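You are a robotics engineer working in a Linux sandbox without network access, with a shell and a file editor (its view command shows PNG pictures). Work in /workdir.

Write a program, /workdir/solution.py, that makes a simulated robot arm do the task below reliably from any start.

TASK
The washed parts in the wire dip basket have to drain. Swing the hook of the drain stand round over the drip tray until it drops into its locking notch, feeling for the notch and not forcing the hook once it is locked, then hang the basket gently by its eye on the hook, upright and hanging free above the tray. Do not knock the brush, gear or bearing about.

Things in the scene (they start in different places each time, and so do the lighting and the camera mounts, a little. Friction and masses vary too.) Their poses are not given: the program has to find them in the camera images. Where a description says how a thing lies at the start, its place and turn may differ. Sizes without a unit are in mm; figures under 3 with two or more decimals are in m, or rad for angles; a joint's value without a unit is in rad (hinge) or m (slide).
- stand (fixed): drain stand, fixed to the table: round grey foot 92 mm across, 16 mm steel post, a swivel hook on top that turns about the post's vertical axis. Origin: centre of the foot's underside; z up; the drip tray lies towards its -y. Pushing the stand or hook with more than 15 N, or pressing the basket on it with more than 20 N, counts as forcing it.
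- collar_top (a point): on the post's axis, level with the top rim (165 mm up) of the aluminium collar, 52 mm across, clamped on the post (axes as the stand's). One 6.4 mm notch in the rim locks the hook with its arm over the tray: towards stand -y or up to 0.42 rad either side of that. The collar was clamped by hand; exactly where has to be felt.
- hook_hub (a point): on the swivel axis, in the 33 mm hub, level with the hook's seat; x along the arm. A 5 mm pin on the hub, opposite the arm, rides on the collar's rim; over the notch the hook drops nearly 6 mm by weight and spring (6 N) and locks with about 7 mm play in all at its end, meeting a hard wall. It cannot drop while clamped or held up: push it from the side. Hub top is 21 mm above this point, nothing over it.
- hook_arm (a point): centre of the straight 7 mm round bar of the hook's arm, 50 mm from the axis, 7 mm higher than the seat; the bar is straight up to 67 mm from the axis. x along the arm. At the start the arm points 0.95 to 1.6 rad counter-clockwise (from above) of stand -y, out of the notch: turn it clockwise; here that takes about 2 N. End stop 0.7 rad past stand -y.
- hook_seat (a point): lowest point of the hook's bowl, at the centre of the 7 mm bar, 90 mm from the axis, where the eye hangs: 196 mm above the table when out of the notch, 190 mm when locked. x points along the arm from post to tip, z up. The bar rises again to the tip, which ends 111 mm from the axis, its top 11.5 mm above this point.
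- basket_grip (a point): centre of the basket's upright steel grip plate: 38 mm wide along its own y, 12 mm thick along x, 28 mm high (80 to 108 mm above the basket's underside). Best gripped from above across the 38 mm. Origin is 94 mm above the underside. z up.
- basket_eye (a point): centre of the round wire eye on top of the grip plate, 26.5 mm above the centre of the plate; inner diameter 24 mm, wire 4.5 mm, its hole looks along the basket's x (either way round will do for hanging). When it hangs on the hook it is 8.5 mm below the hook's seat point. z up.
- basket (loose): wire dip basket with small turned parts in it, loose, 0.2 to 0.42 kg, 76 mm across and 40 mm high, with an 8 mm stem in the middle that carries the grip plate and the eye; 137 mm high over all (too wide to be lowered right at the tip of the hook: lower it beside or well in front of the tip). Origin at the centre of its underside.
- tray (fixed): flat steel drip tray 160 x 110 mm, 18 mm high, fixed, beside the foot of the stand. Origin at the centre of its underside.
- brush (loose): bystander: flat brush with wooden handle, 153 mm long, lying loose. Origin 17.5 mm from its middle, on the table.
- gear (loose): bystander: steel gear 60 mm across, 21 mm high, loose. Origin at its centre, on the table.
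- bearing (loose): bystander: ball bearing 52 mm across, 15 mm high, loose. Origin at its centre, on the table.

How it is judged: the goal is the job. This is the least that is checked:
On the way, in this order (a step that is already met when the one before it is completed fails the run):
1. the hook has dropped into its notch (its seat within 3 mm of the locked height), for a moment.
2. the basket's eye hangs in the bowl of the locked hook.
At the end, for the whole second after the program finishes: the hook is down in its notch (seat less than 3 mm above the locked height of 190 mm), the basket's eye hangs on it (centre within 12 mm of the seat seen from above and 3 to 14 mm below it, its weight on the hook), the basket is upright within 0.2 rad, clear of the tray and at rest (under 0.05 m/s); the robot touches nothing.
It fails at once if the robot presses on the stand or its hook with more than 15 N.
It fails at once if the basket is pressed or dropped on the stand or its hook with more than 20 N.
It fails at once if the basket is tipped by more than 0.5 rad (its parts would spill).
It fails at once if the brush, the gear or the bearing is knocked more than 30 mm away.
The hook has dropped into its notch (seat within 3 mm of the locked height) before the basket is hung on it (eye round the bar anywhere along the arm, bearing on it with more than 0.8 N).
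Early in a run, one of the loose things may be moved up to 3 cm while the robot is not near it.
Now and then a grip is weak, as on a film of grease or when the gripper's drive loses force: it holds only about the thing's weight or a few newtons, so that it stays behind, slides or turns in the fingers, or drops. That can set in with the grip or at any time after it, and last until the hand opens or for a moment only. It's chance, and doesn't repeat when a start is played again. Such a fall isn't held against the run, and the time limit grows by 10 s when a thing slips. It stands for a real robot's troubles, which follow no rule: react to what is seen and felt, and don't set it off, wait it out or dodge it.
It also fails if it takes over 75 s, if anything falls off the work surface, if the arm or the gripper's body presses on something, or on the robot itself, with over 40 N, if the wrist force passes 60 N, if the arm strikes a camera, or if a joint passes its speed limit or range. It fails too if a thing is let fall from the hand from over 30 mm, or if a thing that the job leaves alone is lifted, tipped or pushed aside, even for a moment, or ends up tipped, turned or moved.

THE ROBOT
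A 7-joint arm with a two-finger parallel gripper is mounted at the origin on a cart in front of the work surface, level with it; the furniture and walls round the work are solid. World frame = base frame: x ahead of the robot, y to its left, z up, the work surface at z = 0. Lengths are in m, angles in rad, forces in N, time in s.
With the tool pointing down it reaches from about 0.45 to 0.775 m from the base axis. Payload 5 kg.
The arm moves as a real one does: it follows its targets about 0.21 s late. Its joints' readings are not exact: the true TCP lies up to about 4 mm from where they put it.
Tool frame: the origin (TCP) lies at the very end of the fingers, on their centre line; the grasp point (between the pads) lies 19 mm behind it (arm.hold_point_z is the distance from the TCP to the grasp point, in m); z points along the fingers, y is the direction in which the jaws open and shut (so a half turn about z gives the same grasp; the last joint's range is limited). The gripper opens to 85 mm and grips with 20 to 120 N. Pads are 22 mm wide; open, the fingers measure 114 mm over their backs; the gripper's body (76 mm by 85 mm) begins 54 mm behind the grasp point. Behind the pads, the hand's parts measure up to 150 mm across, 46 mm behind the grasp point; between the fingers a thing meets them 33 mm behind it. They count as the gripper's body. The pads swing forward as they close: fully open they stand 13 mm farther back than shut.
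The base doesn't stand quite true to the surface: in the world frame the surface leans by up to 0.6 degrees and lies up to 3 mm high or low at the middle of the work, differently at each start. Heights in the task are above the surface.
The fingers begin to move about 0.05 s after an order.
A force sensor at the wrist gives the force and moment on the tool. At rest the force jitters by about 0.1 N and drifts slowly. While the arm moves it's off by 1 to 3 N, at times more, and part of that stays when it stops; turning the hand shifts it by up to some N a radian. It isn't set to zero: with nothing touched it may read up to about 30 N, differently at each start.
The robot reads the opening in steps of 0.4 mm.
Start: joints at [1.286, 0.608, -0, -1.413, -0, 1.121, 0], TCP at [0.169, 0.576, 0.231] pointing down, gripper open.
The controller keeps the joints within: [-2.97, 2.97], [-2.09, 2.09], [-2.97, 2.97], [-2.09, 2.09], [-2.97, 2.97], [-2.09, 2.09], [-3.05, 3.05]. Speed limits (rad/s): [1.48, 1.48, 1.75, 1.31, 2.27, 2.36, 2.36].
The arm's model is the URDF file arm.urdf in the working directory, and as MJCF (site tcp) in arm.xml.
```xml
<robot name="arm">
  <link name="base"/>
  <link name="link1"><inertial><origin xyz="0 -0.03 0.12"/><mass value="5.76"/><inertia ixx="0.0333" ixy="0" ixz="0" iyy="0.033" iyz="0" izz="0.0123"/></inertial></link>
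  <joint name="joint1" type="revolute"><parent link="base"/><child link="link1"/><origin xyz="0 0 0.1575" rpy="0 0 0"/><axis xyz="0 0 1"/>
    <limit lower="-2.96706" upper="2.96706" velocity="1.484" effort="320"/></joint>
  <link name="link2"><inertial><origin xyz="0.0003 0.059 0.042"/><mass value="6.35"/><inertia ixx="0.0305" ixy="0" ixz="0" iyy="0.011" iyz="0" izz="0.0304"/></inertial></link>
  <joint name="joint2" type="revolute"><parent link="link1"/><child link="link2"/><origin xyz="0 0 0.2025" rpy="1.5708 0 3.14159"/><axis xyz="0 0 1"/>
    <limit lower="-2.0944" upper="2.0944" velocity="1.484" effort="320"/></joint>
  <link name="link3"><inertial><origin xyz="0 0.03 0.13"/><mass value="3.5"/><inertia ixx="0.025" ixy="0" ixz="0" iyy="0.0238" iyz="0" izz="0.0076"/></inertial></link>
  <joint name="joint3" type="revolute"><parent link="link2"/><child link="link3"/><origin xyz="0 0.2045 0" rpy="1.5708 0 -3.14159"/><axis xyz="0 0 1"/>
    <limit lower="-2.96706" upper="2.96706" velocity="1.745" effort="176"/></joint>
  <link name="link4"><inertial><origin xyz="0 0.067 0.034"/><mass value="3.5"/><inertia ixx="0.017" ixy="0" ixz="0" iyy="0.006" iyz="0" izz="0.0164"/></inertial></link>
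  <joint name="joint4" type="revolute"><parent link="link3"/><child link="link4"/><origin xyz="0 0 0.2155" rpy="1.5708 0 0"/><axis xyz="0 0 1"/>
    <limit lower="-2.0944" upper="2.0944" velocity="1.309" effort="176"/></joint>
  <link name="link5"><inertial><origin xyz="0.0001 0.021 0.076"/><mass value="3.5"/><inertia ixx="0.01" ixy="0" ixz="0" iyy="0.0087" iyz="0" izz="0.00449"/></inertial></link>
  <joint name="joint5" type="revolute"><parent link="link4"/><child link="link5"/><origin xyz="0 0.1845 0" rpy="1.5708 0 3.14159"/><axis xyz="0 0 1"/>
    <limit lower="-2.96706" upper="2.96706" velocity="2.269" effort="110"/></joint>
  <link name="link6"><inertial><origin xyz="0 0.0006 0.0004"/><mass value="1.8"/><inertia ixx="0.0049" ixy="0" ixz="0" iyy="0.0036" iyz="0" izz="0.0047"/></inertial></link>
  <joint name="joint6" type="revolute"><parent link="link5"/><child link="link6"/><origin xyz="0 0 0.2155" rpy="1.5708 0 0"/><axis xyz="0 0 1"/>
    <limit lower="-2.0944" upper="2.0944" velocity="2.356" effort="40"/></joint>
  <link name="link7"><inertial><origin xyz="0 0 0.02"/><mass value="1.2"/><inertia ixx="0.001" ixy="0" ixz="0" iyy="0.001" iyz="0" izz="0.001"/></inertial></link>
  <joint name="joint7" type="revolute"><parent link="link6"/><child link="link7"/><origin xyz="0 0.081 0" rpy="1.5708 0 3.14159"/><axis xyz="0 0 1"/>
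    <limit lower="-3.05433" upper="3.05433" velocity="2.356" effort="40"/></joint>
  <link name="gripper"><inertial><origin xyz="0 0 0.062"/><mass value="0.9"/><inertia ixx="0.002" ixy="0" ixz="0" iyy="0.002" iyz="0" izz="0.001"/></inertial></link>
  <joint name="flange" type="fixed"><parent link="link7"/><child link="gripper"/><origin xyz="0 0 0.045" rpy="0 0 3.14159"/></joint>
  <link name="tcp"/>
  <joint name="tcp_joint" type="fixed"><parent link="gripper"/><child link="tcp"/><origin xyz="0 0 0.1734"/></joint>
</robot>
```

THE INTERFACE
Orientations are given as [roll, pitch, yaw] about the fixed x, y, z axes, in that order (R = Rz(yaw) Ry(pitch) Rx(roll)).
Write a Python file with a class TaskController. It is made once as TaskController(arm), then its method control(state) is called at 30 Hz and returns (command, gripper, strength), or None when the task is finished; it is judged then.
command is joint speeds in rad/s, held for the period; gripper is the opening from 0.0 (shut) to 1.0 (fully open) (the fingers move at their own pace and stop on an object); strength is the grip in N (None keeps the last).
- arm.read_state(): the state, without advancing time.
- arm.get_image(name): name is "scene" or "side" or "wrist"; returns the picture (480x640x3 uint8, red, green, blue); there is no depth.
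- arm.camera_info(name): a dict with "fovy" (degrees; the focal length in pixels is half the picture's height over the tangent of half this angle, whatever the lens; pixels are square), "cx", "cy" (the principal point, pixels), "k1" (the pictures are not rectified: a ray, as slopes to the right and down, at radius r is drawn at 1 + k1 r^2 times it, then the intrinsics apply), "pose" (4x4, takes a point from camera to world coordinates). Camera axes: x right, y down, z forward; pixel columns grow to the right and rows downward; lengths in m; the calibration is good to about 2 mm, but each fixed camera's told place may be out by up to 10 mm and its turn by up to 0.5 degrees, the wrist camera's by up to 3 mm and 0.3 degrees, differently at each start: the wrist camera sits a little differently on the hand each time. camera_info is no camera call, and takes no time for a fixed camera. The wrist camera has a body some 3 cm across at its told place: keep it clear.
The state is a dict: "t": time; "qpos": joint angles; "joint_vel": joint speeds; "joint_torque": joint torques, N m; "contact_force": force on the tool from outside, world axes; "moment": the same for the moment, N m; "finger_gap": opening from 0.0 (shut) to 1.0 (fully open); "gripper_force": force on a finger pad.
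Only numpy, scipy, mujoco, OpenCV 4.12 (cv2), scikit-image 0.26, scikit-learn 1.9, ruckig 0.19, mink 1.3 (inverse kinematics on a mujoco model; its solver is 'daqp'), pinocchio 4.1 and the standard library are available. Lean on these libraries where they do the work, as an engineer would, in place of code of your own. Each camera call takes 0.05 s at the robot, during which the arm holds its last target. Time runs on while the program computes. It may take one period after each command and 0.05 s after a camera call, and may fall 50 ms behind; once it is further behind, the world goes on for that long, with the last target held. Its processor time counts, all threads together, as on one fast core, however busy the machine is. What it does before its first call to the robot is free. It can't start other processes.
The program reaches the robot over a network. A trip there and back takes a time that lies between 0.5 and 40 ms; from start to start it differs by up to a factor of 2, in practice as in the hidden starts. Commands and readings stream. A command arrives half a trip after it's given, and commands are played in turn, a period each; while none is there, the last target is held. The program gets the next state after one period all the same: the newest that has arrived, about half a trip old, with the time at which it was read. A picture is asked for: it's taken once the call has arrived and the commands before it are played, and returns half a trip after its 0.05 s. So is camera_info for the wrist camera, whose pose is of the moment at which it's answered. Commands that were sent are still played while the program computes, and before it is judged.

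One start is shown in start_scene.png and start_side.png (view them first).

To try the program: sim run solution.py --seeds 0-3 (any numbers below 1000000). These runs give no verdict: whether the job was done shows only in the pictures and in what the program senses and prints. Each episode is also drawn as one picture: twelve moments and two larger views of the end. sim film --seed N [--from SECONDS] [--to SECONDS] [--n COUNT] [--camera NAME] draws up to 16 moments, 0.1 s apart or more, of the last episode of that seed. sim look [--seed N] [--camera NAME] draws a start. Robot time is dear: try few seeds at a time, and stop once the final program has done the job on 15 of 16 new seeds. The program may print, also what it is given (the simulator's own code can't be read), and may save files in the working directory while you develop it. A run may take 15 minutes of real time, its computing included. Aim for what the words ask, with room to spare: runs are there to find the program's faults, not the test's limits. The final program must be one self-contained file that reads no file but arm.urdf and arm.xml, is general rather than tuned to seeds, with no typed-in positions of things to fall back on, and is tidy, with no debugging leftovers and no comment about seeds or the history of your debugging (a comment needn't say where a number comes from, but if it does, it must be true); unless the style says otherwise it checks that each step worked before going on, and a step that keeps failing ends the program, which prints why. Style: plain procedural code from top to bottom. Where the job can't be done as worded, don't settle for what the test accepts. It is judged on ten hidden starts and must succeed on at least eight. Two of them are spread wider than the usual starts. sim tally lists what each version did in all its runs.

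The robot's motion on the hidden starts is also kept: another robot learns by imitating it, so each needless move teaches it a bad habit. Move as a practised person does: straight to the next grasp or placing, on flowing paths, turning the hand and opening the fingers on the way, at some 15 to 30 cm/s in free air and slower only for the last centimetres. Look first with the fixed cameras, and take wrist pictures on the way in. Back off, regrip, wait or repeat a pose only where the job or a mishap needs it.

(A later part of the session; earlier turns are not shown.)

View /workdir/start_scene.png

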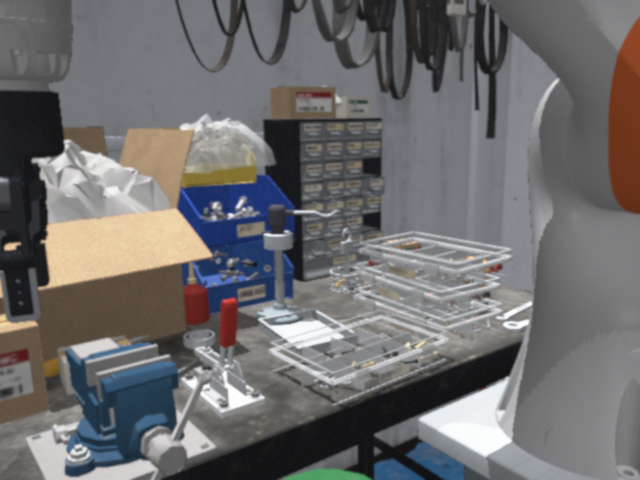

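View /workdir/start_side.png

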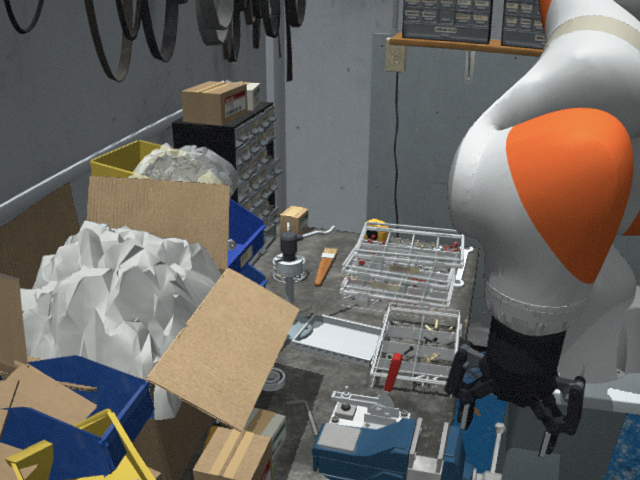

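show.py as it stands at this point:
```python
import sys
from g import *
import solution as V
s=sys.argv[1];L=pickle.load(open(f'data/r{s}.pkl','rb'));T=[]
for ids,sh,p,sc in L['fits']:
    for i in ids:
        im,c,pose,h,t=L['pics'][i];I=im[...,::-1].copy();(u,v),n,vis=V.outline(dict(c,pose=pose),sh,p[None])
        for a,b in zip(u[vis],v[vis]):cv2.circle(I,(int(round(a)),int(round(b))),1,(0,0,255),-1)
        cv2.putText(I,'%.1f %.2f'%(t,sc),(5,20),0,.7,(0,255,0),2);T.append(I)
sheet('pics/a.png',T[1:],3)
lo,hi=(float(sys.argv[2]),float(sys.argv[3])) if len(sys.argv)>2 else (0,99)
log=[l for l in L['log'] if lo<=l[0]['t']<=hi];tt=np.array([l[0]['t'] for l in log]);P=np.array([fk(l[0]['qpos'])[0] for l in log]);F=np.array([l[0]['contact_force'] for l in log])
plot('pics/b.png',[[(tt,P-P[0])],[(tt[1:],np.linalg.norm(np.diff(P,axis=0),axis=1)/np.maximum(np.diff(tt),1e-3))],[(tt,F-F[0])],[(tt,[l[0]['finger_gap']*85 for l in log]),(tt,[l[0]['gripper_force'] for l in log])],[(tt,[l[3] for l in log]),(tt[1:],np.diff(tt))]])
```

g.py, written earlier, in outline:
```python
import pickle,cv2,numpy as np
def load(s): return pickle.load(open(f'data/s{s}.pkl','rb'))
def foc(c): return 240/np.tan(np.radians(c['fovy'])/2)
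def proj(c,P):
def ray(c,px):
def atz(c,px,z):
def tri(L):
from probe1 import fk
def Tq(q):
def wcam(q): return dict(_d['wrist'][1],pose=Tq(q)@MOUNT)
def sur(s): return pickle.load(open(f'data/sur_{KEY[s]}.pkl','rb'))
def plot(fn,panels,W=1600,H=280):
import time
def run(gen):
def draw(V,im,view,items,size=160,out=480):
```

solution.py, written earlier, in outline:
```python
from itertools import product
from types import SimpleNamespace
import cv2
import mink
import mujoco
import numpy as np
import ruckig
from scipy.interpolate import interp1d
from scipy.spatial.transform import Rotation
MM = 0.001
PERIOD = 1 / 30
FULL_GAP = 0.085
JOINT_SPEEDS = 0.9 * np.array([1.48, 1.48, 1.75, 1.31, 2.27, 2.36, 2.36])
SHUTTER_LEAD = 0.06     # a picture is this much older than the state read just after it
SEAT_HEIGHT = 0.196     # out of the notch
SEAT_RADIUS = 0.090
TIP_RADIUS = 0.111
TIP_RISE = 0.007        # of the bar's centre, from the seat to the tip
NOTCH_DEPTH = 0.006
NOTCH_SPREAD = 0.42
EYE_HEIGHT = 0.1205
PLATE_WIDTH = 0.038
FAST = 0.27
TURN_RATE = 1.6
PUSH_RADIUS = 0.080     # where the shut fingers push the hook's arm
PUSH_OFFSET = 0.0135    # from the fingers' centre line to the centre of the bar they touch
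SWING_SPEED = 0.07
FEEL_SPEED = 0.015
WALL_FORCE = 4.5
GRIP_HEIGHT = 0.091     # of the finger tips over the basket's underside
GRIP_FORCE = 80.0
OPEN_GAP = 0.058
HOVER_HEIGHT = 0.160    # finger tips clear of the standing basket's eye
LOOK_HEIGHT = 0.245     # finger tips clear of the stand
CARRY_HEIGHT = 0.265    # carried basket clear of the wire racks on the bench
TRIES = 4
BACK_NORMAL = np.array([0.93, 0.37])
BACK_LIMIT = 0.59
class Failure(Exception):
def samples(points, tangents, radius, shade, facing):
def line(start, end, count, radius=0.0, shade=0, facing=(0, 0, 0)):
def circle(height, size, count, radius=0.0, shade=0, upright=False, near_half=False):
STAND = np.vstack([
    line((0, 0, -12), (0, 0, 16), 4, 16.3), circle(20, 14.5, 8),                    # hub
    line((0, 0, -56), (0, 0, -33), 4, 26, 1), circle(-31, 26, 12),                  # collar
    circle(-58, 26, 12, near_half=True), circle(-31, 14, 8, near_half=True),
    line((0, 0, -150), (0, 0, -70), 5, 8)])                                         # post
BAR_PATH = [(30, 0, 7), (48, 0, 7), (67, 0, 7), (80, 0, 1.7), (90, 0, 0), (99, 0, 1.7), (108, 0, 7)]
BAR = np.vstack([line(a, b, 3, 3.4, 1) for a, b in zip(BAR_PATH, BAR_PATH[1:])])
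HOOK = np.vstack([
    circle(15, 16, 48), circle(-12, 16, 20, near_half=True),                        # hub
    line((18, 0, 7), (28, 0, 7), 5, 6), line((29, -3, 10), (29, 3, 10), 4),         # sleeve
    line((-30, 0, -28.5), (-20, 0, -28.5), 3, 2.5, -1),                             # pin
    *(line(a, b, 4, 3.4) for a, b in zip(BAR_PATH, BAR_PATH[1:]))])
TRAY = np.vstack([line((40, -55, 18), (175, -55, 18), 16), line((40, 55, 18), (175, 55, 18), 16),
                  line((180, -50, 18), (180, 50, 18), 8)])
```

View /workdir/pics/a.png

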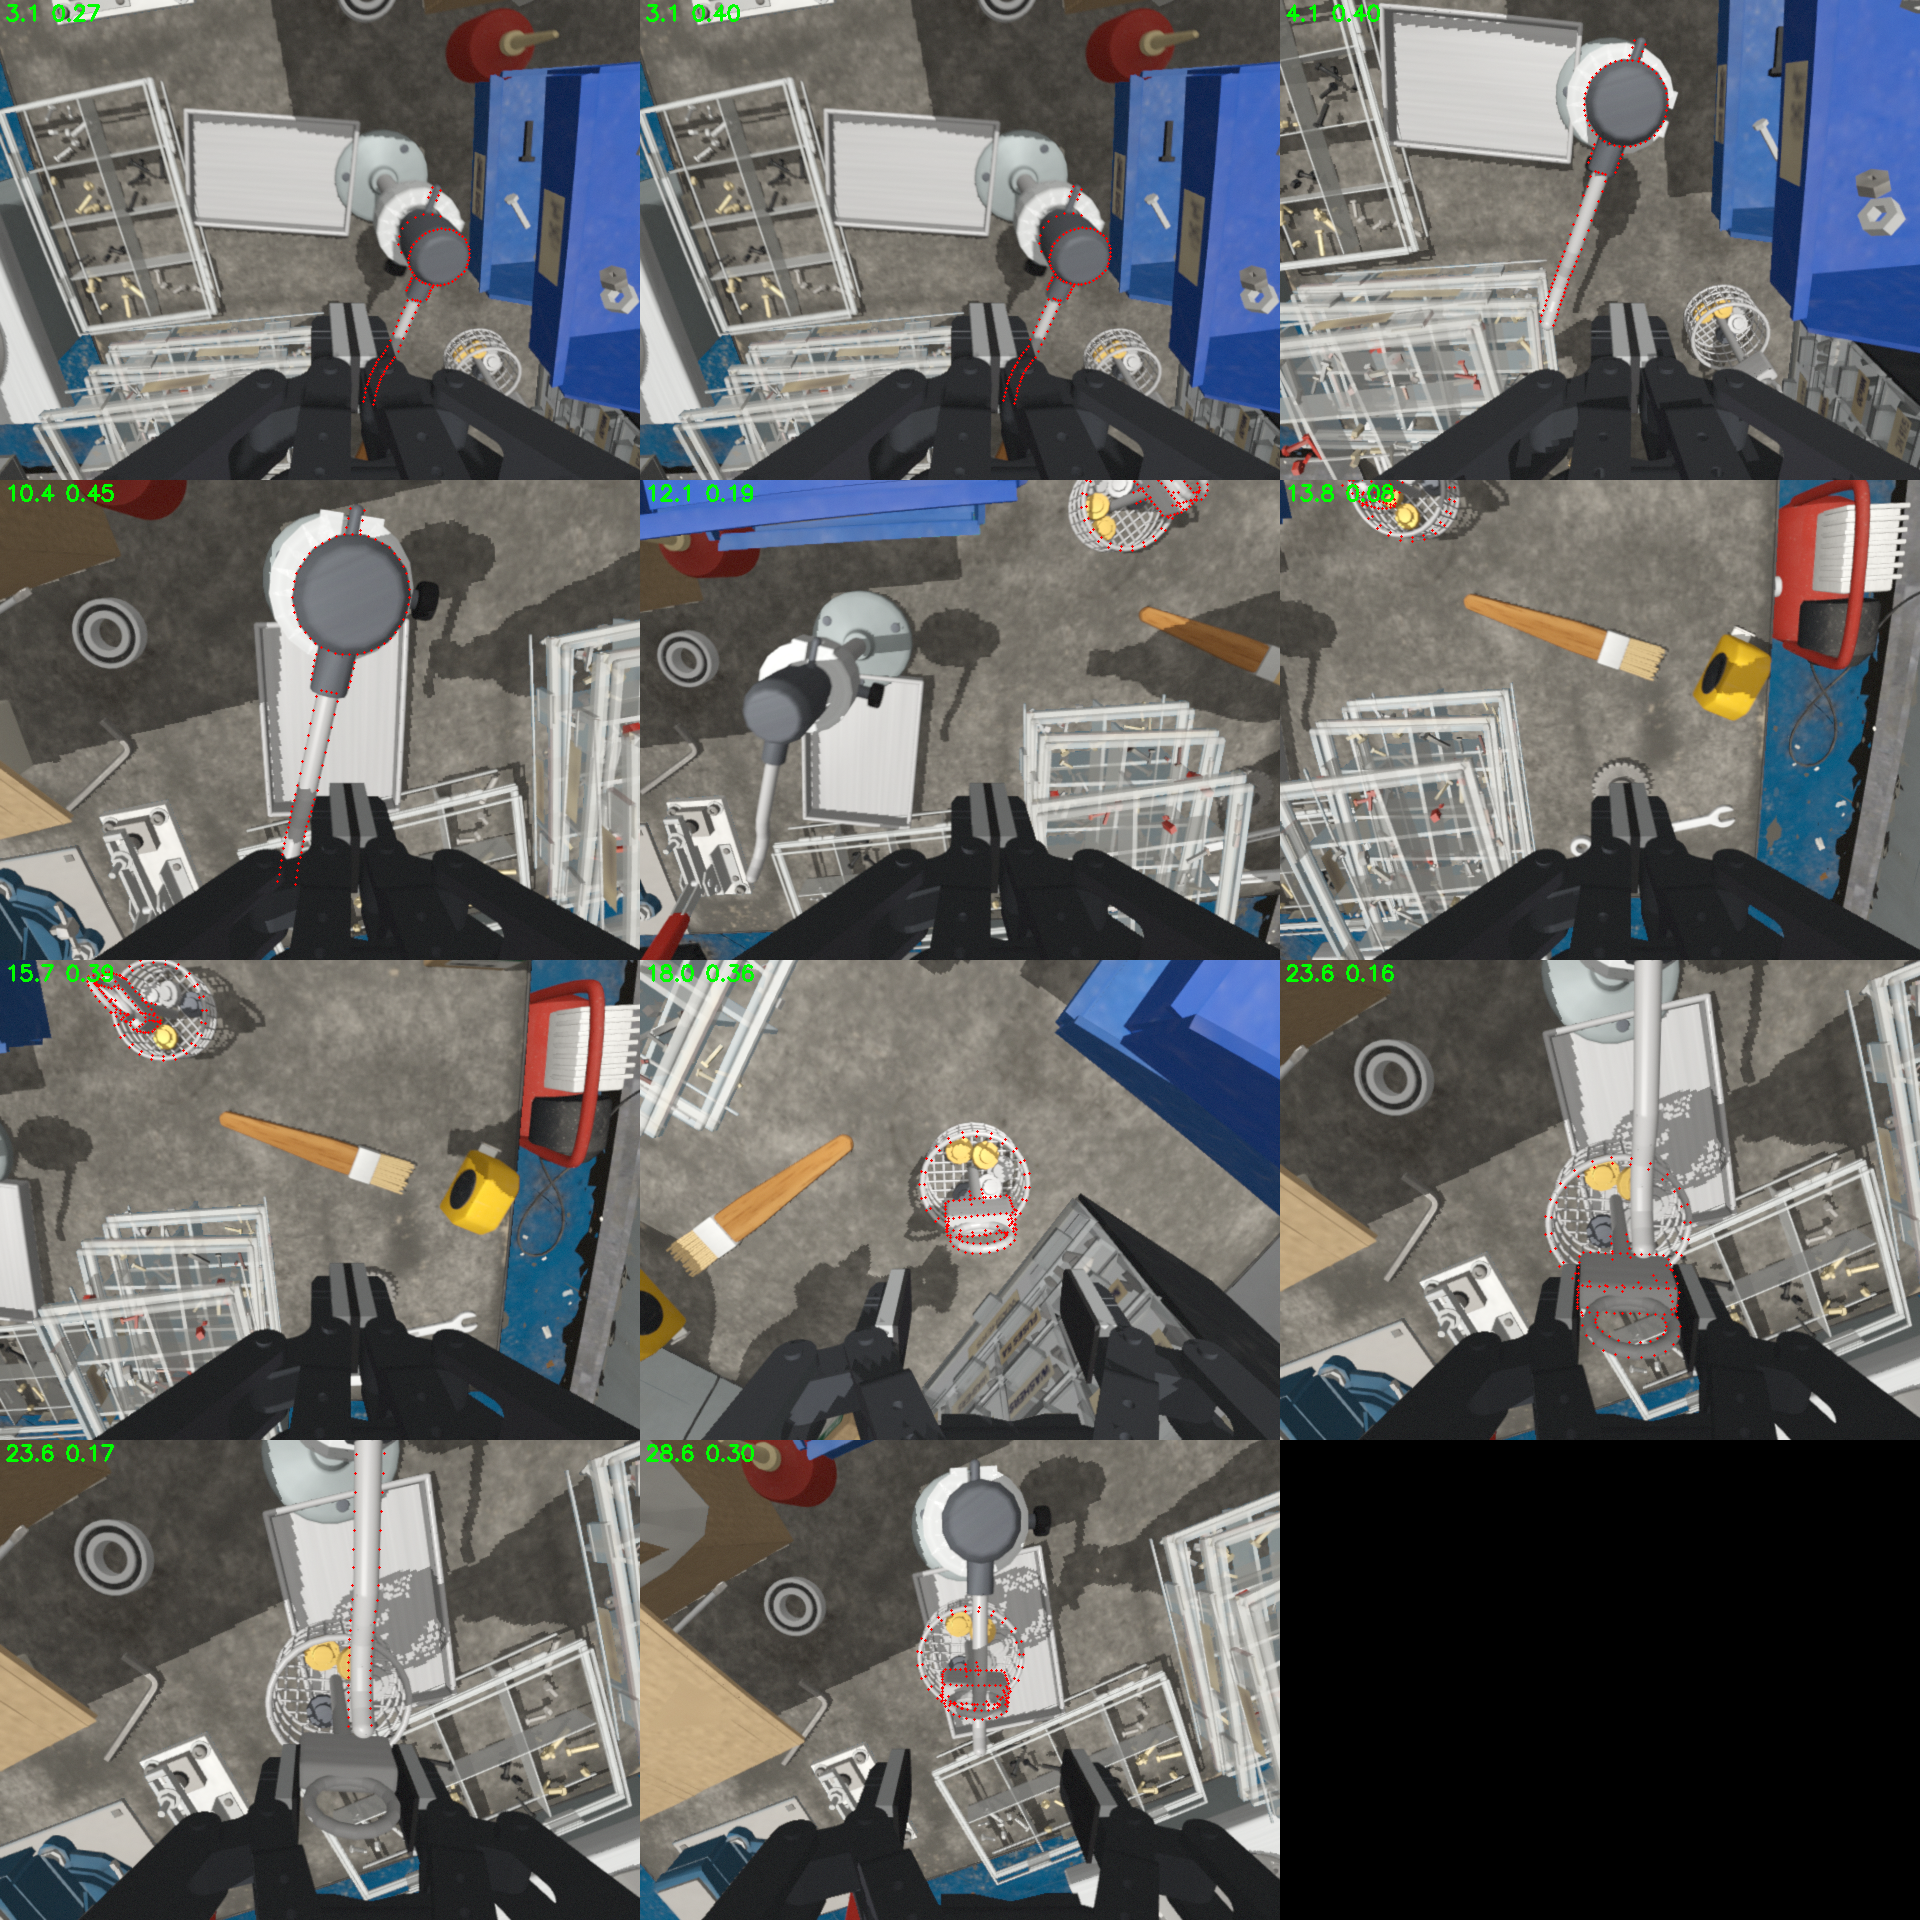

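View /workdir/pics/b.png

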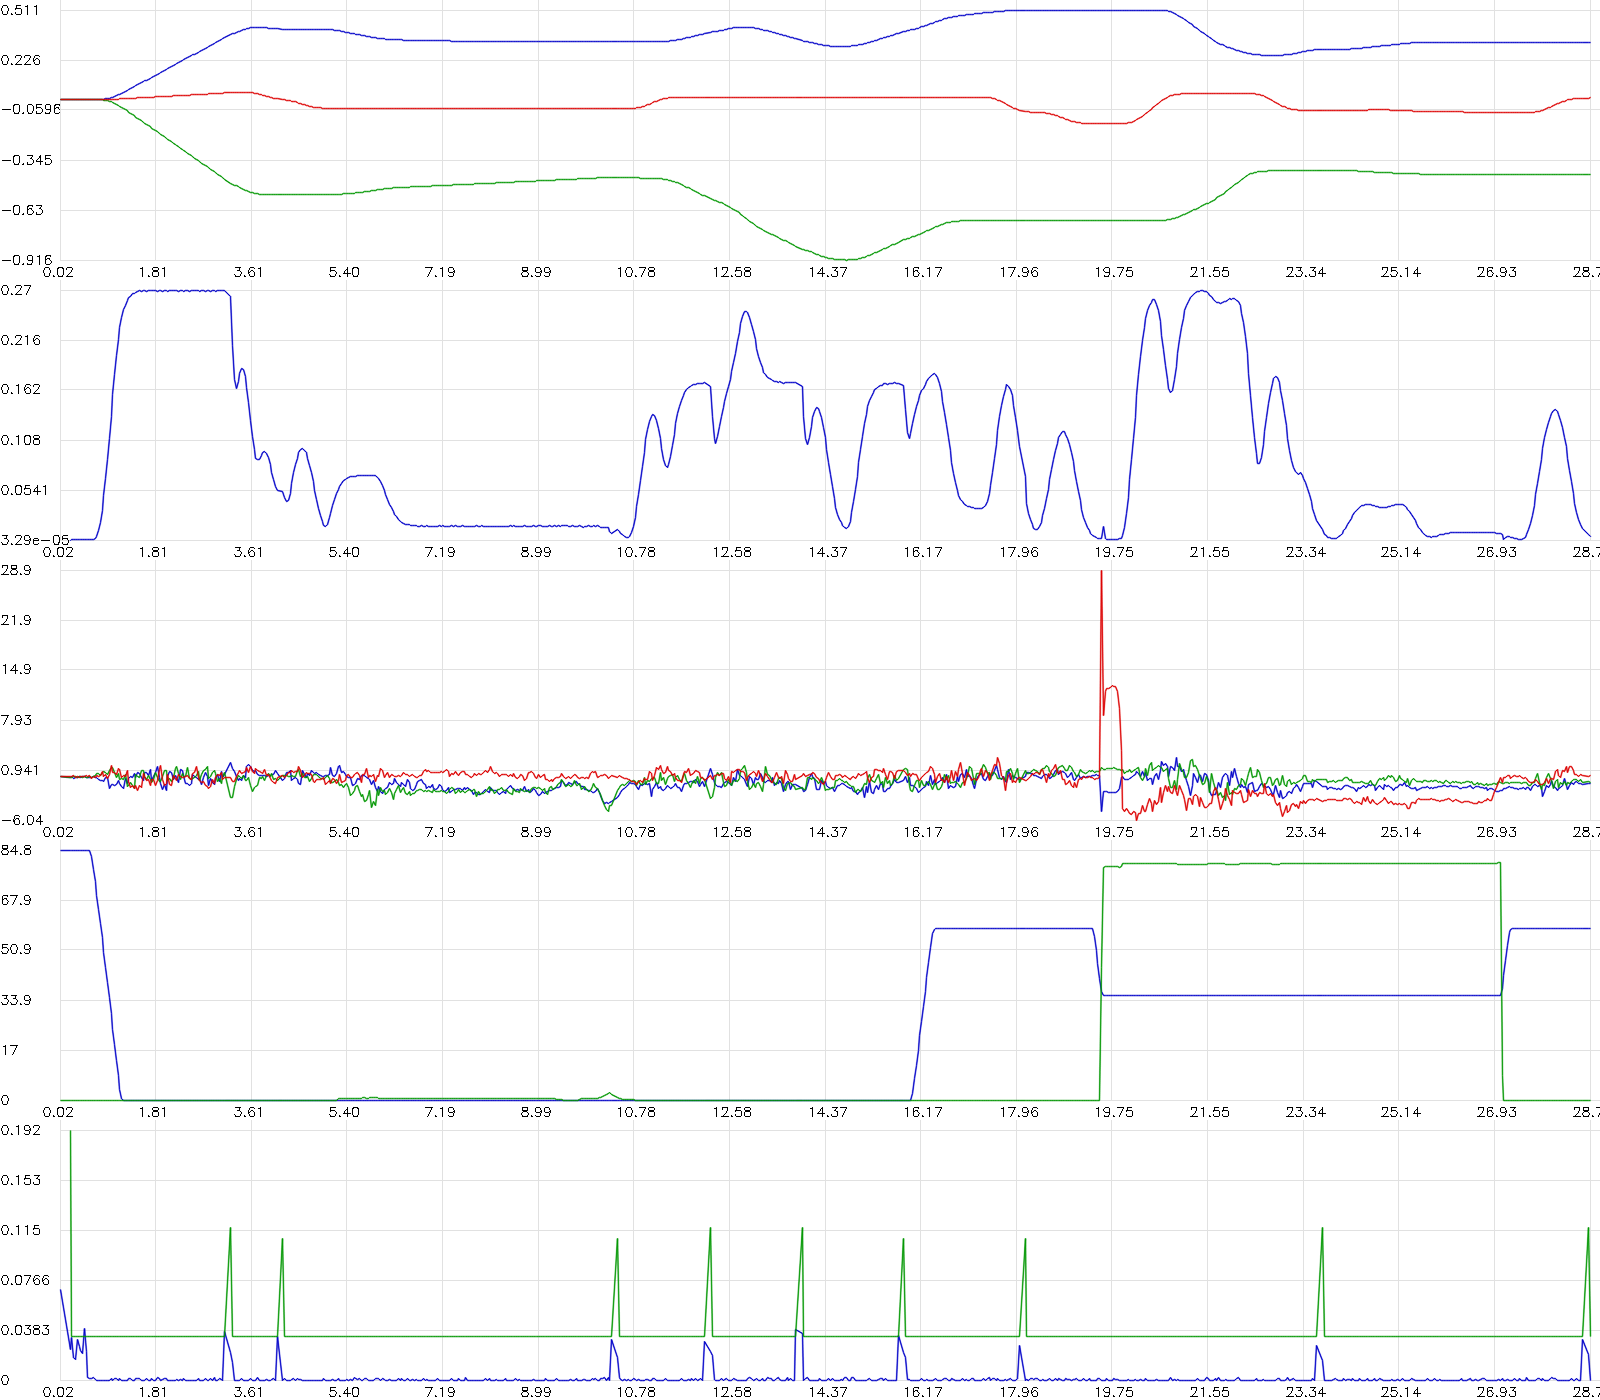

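```bash
cd /workdir; python3 show.py 2 4.6 11.2; cp pics/b.png pics/c.png; python3 show.py 2 23.5 28; python3 - <<'E'
from g import *
L=pickle.load(open('data/r2.pkl','rb'));log=L['log']
v=np.array([l[0]['joint_vel'] for l in log])/[1.48, 1.48, 1.75, 1.31, 2.27, 2.36, 2.36];i=np.abs(v).max(1).argmax();print(log[i][0]['t'],v[i])
for l in log:
    if 9.0<l[0]['t']<10.7 or 19.4<l[0]['t']<19.75:print('%.2f'%l[0]['t'],l[0]['contact_force']-log[0][0]['contact_force'],round(l[0]['gripper_force'],2),round(l[0]['finger_gap']*85,1))
cv2.imwrite('pics/a.png',np.hstack([cv2.resize(L['pics'][i][0][140:440,230:460,::-1],None,fx=3.5,fy=3.5,interpolation=cv2.INTER_CUBIC) for i in(-2,-1)]))
E
ls -t pics | head -5
```

View /workdir/pics/c.png

View /workdir/pics/b.png

View /workdir/pics/a.png

```text
22.1917 [ 0.3514 -0.0411  0.0016 -0.0616  0.0003 -0.0089  0.8944]
9.03 [-2.4378 -1.657  -0.0544] 0.52 -0.0
9.07 [-2.048  -1.8927  0.1064] 0.51 -0.0
9.10 [-2.3359 -1.647   0.2452] 0.52 -0.0
9.13 [-2.1712 -2.1908 -0.3956] 0.52 -0.0
9.17 [-2.017  -2.4669 -0.3192] 0.52 -0.0
9.20 [-1.9916 -1.5308 -0.6565] 0.51 -0.0
9.23 [-1.9173 -1.3673 -0.4339] 0.48 -0.0
9.27 [-1.811  -1.7134 -0.601 ] 0.44 -0.0
9.30 [-1.6453 -1.7089 -0.2297] 0.39 -0.0
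9.33 [-1.4621 -1.4247 -0.1706] 0.33 -0.0
9.37 [-1.4642 -0.8795 -0.0603] 0.26 -0.0
9.40 [-1.3033 -0.8204  0.0302] 0.17 -0.0
9.43 [-0.5378 -0.3987  0.3867] 0.05 -0.0
9.47 [-0.8185 -0.7617  0.1022] 0.0 -0.0
9.50 [-1.1803 -1.301  -0.2772] 0.0 0.0
9.53 [-1.0471 -1.2372 -0.091 ] 0.0 0.0
9.57 [-0.7839 -1.0726  0.0496] 0.0 0.0
9.60 [-0.9859 -1.3882 -0.2001] 0.0 0.0
9.63 [-1.1415 -1.1836  0.0246] 0.0 0.0
9.67 [-0.8145 -0.5016  0.2568] 0.0 0.0
9.70 [-0.629  -1.1583  0.2356] 0.0 0.0
9.73 [-0.875  -1.1989 -0.0822] 0.0 0.0
9.77 [-1.0882 -0.9338 -0.2136] 0.01 0.0
9.80 [-1.4108 -1.8505 -0.0675] 0.4 -0.0
9.83 [-1.3295 -1.5675 -0.1757] 0.42 -0.0
9.87 [-1.7214 -1.3518 -0.1817] 0.42 -0.0
9.90 [-1.7232 -1.7874 -0.1364] 0.42 -0.0
9.93 [-1.9071 -2.0498 -0.3142] 0.42 -0.0
9.97 [-1.954  -1.9484  0.5176] 0.42 -0.0
10.00 [-2.2655 -1.3708  0.7103] 0.42 -0.0
10.03 [-2.235  -0.8917  0.6104] 0.42 -0.0
10.07 [-2.1314 -1.5643  0.8   ] 0.42 -0.0
10.10 [-1.7125 -1.5959 -0.1638] 0.42 -0.0
10.13 [-2.2289 -2.2511  0.0651] 0.69 -0.0
10.17 [-2.552  -2.5482  0.2082] 0.99 -0.0
10.20 [-3.3146 -3.3637  0.1049] 1.3 -0.0
10.23 [-3.7258 -3.9531  0.3317] 1.62 -0.0
10.27 [-3.6189 -4.5607  0.151 ] 1.94 -0.0
10.30 [-3.6819 -4.8732 -0.2394] 2.26 -0.0
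10.33 [-3.5475 -4.0014 -0.0538] 2.49 -0.0
10.37 [-3.4007 -4.0835  0.1937] 2.02 -0.0
10.47 [-2.9417 -1.9393 -0.0558] 0.72 -0.0
10.51 [-2.4933 -1.4523  0.2075] 0.52 -0.0
10.54 [-2.1783 -1.2655 -0.0286] 0.37 -0.0
10.57 [-1.8409 -1.1231 -0.1663] 0.26 -0.0
10.61 [-1.6233 -1.208  -0.1883] 0.18 -0.0
10.64 [-1.3767 -0.8984 -0.2092] 0.12 -0.0
10.68 [-1.1201 -0.6105 -0.324 ] 0.08 -0.0
19.43 [ 0.1476  0.6088 -0.3948] 0.0 55.4
19.46 [ 0.2726  0.7087 -0.2244] 0.0 50.8
19.49 [ 0.1058  0.6941 -0.2668] 0.0 46.2
19.52 [ 0.2052  0.7185 -0.0889] 0.0 41.3
19.56 [-4.8989  1.2233 28.8799] 45.04 36.7
19.59 [-2.0107  1.0751  8.4866] 78.89 35.5
19.62 [-2.0393  1.049  11.9648] 79.1 35.5
19.66 [-1.9989  1.1625 12.29  ] 79.11 35.5
19.69 [-2.1349  1.1046 12.3411] 79.12 35.5
19.73 [-2.1517  1.0898 12.4904] 79.13 35.5
a.png
b.png
c.png
film_22_2.png
sur11.png
```

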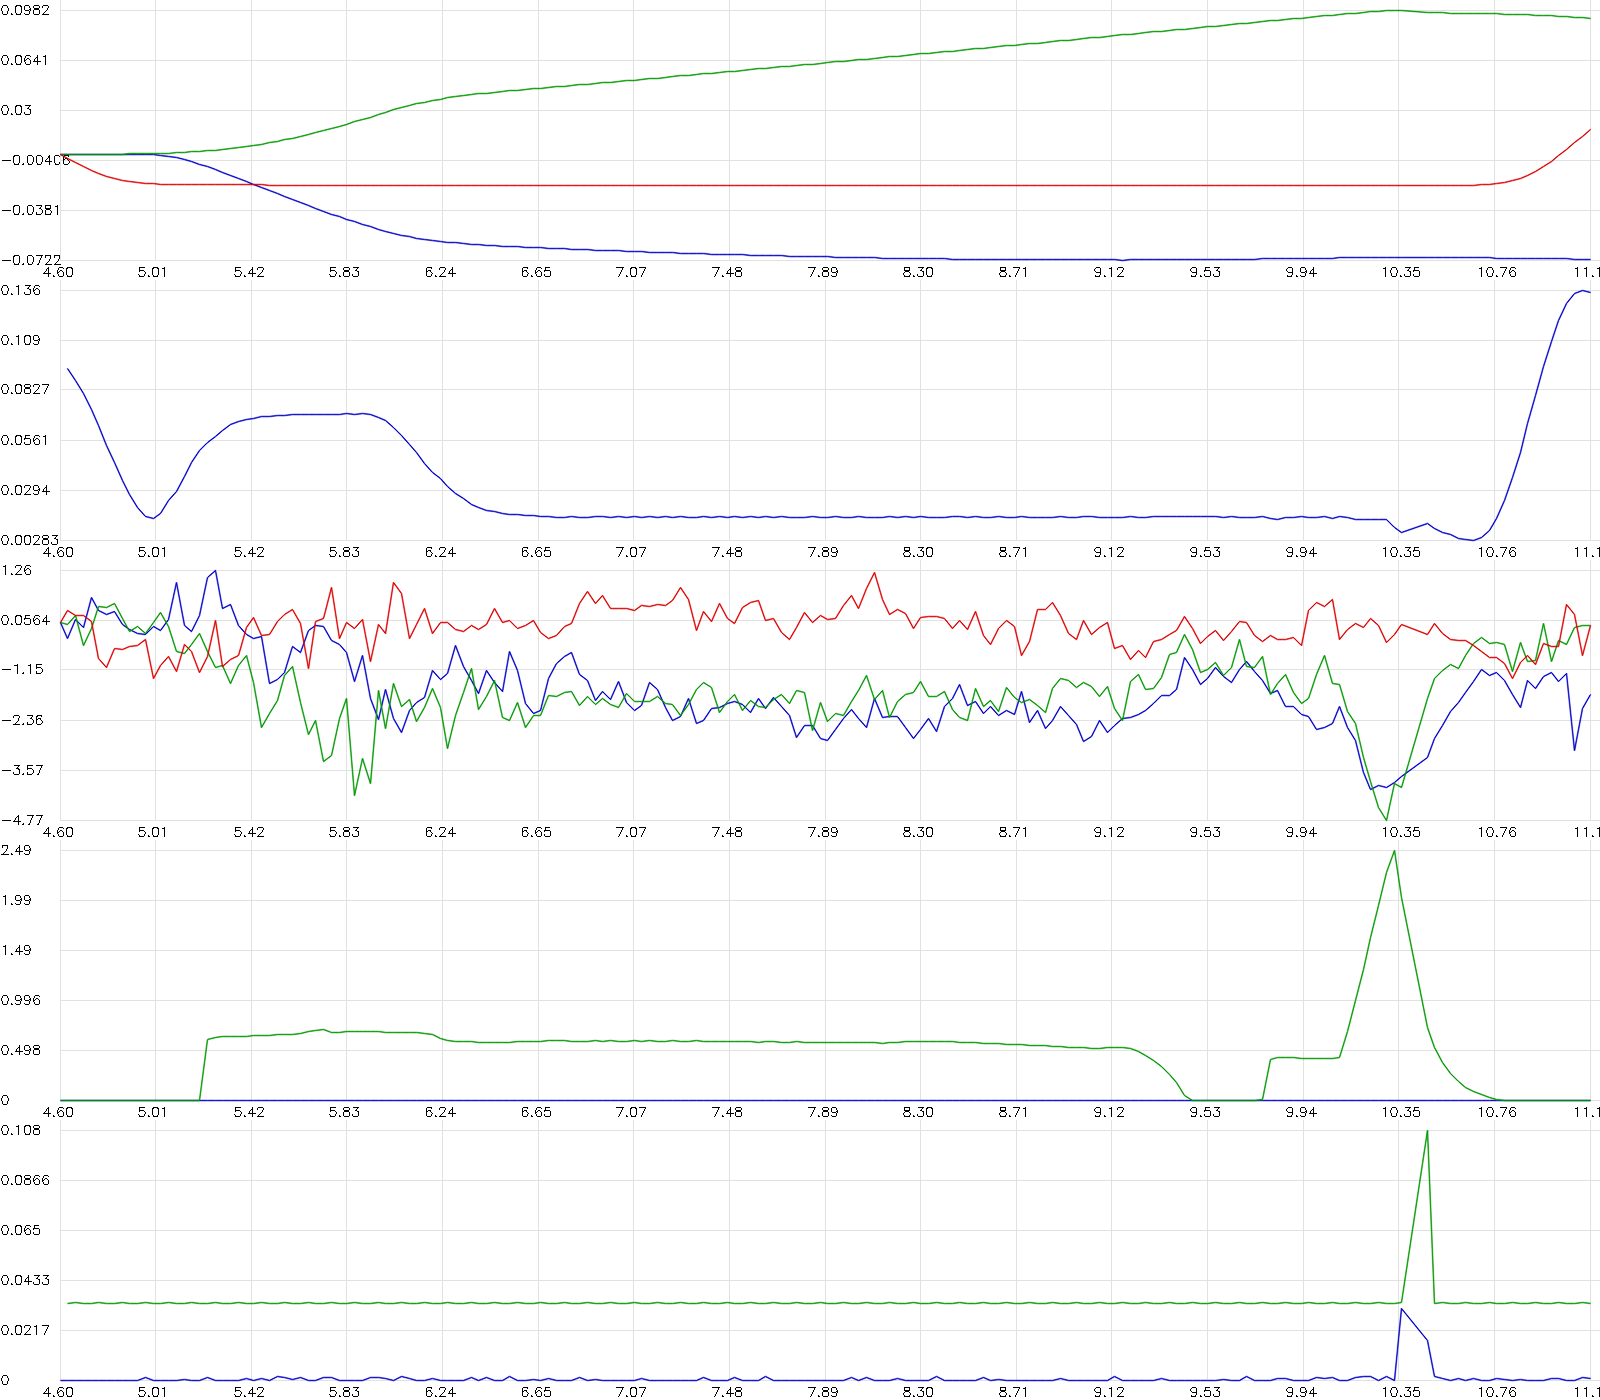

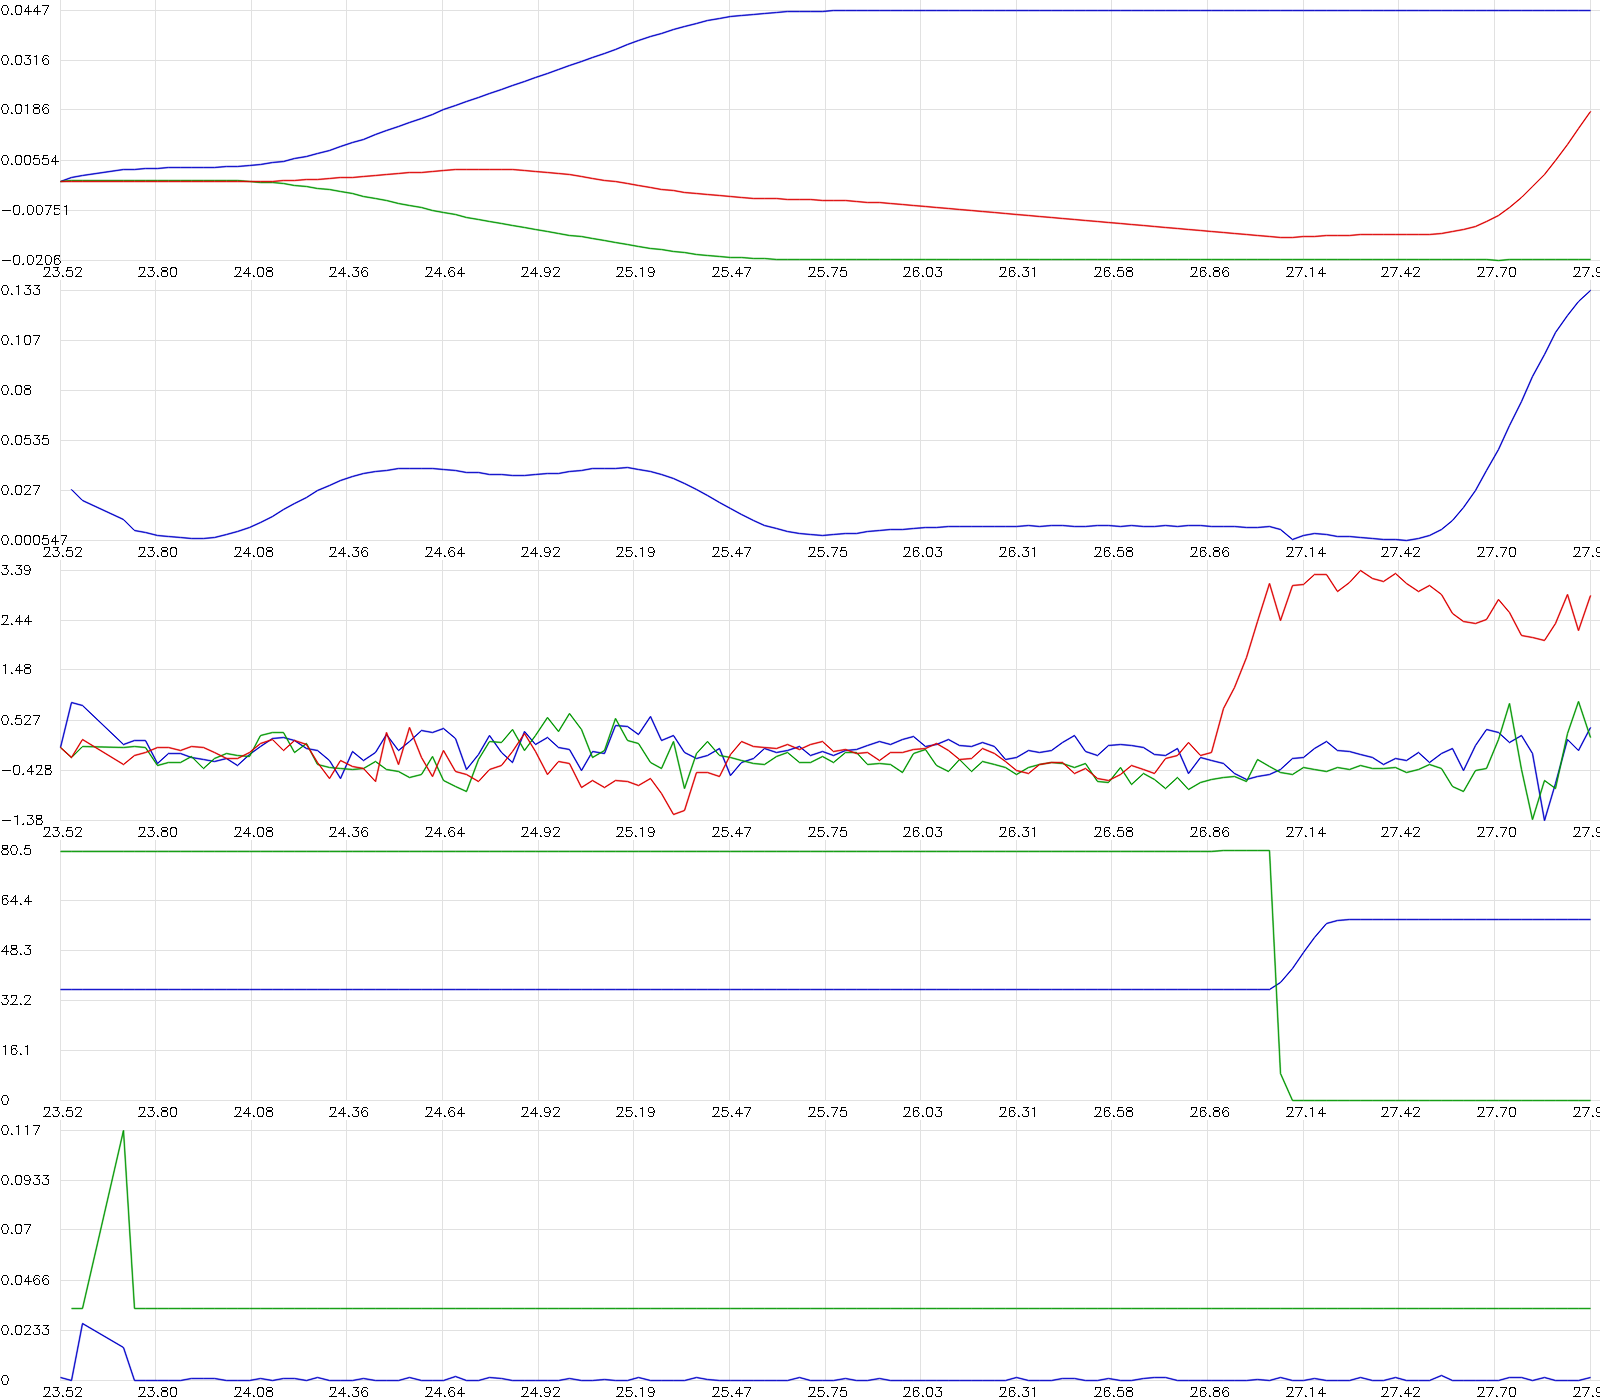

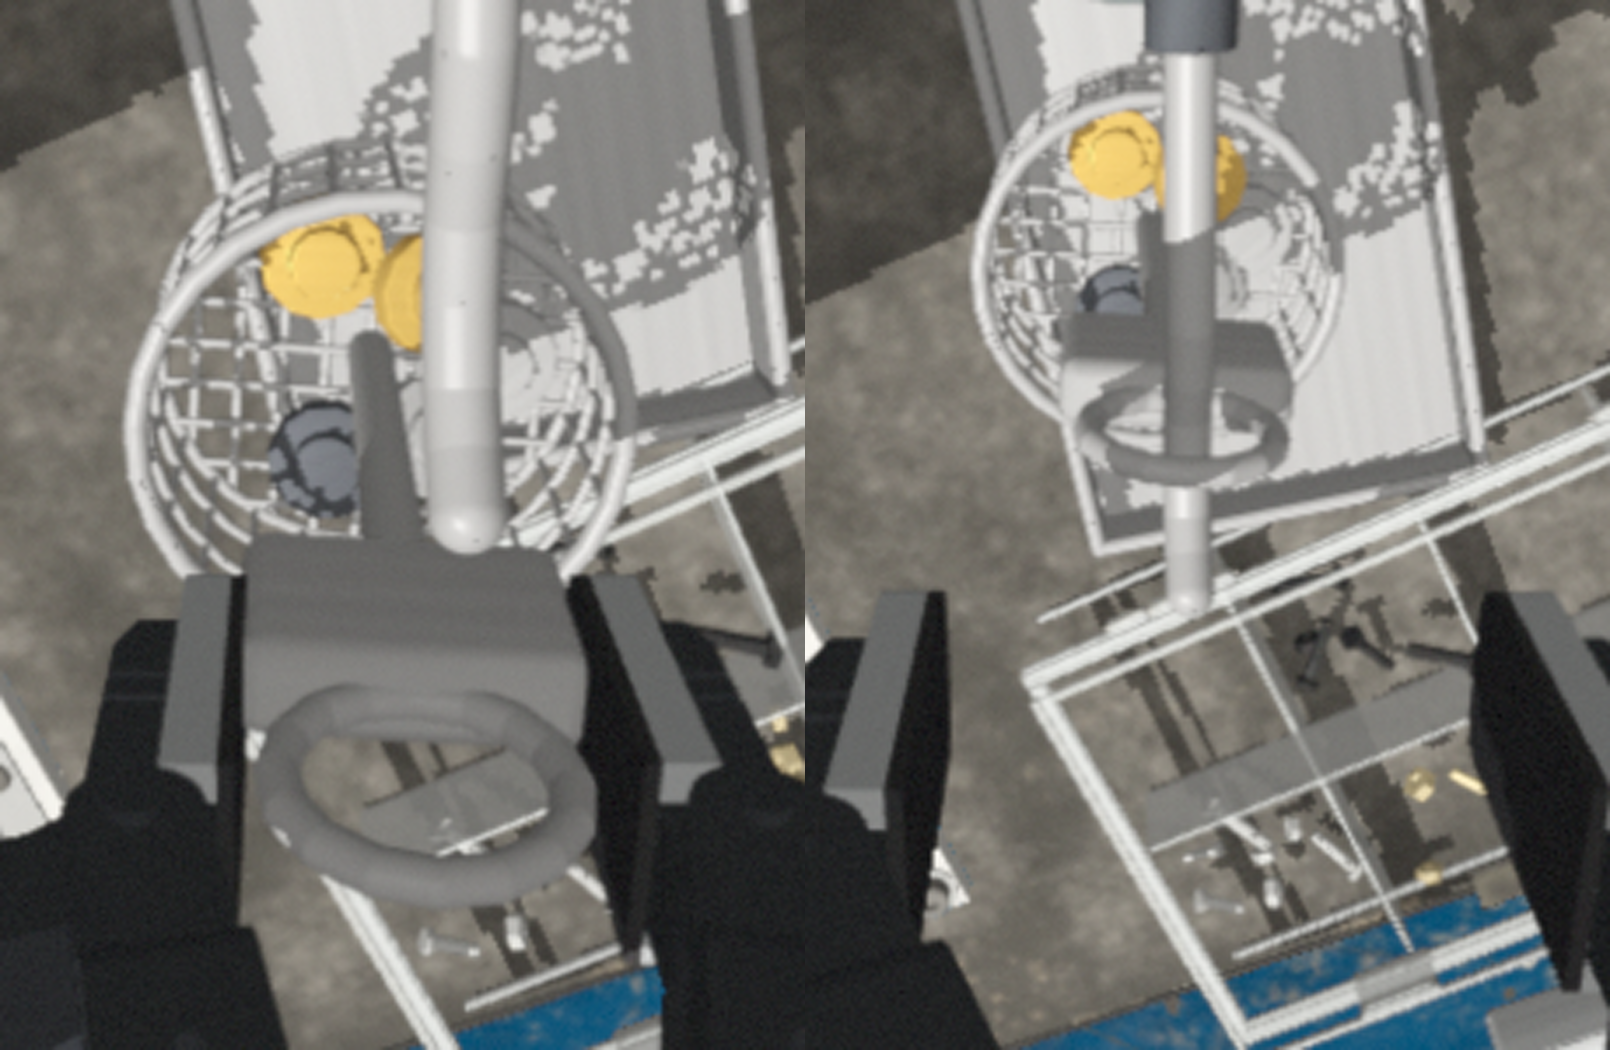

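```bash
cd /workdir; cat > t.py <<'E'
from g import *
import solution as V, scipy
from solution import *
from scipy.optimize import differential_evolution as de
print(scipy.__version__)
for s in range(16):
    d=load(s);vs=[make_view(*d[c],d[c][1]['pose']) for c in('scene','side')];h=run(find_hook(*vs))
    P,r=run(rate_places(vs,h));o=[]
    for k in range(3):
        i=r.argmax();o.append((P[i,:2].round(2).tolist(),round(float(r[i]),2),int(i>=len(P)/2)));r=r-(np.linalg.norm(P[:,:2]-P[i,:2],axis=1)<.07)
    print(s,o)
L=pickle.load(open('data/r2.pkl','rb'));T=[]
for ids,sh,p,sc in L['fits'][1:]:
    vs=[make_view(*L['pics'][i][:4]) for i in ids]
    w=np.array([.008,.008,.01,.2,.1 if p[4] else 0])
    R=[de(lambda X:-run(match(vs,sh,X.T)),np.c_[p-w,p+w],vectorized=True,updating='deferred',polish=False,popsize=60,maxiter=150,tol=.002,recombination=.95,strategy='rand1bin',seed=k) for k in range(2)]
    r=min(R,key=lambda r:r.fun);print(ids,p,round(sc,3),'|',r.x,round(-r.fun,3));T.append(draw(V,L['pics'][ids[-1]][0],vs[-1],[(sh,r.x)],240,480))
sheet('pics/a.png',T[-4:],4)
E
export OMP_NUM_THREADS=1 OPENBLAS_NUM_THREADS=1; python3 t.py
```

View /workdir/pics/a.png

```text
1.16.1
0 [([0.61, -0.1], 0.32, 1), ([0.45, -0.44], 0.29, 1), ([0.48, 0.17], 0.24, 0)]
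1 [([0.46, -0.44], 0.28, 1), ([0.64, -0.0], 0.28, 0), ([0.38, 0.27], 0.25, 1)]
2 [([0.66, -0.11], 0.33, 0), ([0.47, -0.43], 0.29, 1), ([0.47, 0.18], 0.28, 0)]
3 [([0.45, -0.44], 0.28, 1), ([0.66, -0.01], 0.26, 0), ([0.56, 0.29], 0.24, 0)]
4 [([0.46, -0.43], 0.25, 1), ([0.61, -0.21], 0.24, 1), ([0.67, -0.01], 0.24, 0)]
5 [([0.66, -0.01], 0.29, 0), ([0.46, -0.42], 0.28, 1), ([0.53, -0.23], 0.26, 1)]
6 [([0.45, -0.42], 0.28, 1), ([0.58, -0.22], 0.26, 1), ([0.67, -0.01], 0.25, 0)]
7 [([0.64, -0.26], 0.29, 1), ([0.46, -0.45], 0.26, 1), ([0.65, -0.01], 0.25, 0)]
8 [([0.67, -0.03], 0.26, 0), ([0.46, -0.44], 0.25, 1), ([0.51, -0.28], 0.23, 1)]
9 [([0.6, -0.15], 0.29, 1), ([0.37, 0.27], 0.28, 1), ([0.66, -0.01], 0.27, 0)]
10 [([0.67, -0.08], 0.27, 0), ([0.46, -0.44], 0.26, 1), ([0.65, -0.01], 0.25, 0)]
11 [([0.67, -0.03], 0.25, 0), ([0.46, -0.4], 0.25, 1), ([0.57, -0.25], 0.23, 1)]
12 [([0.65, -0.15], 0.29, 1), ([0.47, -0.45], 0.28, 1), ([0.68, -0.03], 0.27, 0)]
13 [([0.67, -0.02], 0.28, 0), ([0.46, -0.45], 0.28, 1), ([0.54, -0.28], 0.25, 1)]
14 [([0.69, -0.07], 0.29, 0), ([0.38, 0.27], 0.29, 1), ([0.48, -0.45], 0.27, 1)]
15 [([0.63, -0.01], 0.29, 0), ([0.46, -0.44], 0.27, 1), ([0.56, -0.22], 0.26, 1)]
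[2] [0.5783 0.1127 0.1986 4.286  0.    ] 0.27 | [0.5782 0.1128 0.1988 4.2869 0.    ] 0.27
[2, 3] [0.5786 0.1134 0.1991 4.2852 0.    ] 0.402 | [0.5786 0.1134 0.1991 4.2851 0.    ] 0.402
[4] [0.5777 0.1162 0.1918 2.7215 0.    ] 0.448 | [0.5777 0.1162 0.1918 2.7217 0.    ] 0.448
[5] [ 0.6756 -0.1143 -0.0028 -0.836   0.    ] 0.194 | [ 0.6756 -0.1133  0.0001 -0.8798  0.    ] 0.195
[6] [ 0.6739 -0.119  -0.0025 -1.504   0.    ] 0.08 | [ 0.6784 -0.1111 -0.0047 -1.4602  0.    ] 0.136
[7] [ 0.6768 -0.1124 -0.0017 -0.9989  0.    ] 0.388 | [ 0.6765 -0.1127  0.0004 -0.9907  0.    ] 0.389
[8] [ 0.6793 -0.114   0.0028 -0.9021  0.    ] 0.356 | [ 0.6793 -0.1144  0.0023 -1.0047  0.    ] 0.386
[9] [ 0.4503  0.173   0.0747 -0.4577  0.0119] 0.157 | [ 0.4515  0.1723  0.0762 -0.5524  0.0068] 0.172
[9] [0.5765 0.1152 0.1926 2.7236 0.    ] 0.171 | [0.5719 0.1169 0.1828 2.7322 0.    ] 0.18
[10] [ 0.4941  0.1523  0.0617 -0.4406  0.0061] 0.302 | [ 0.4937  0.1522  0.0601 -0.4528  0.0041] 0.304
```

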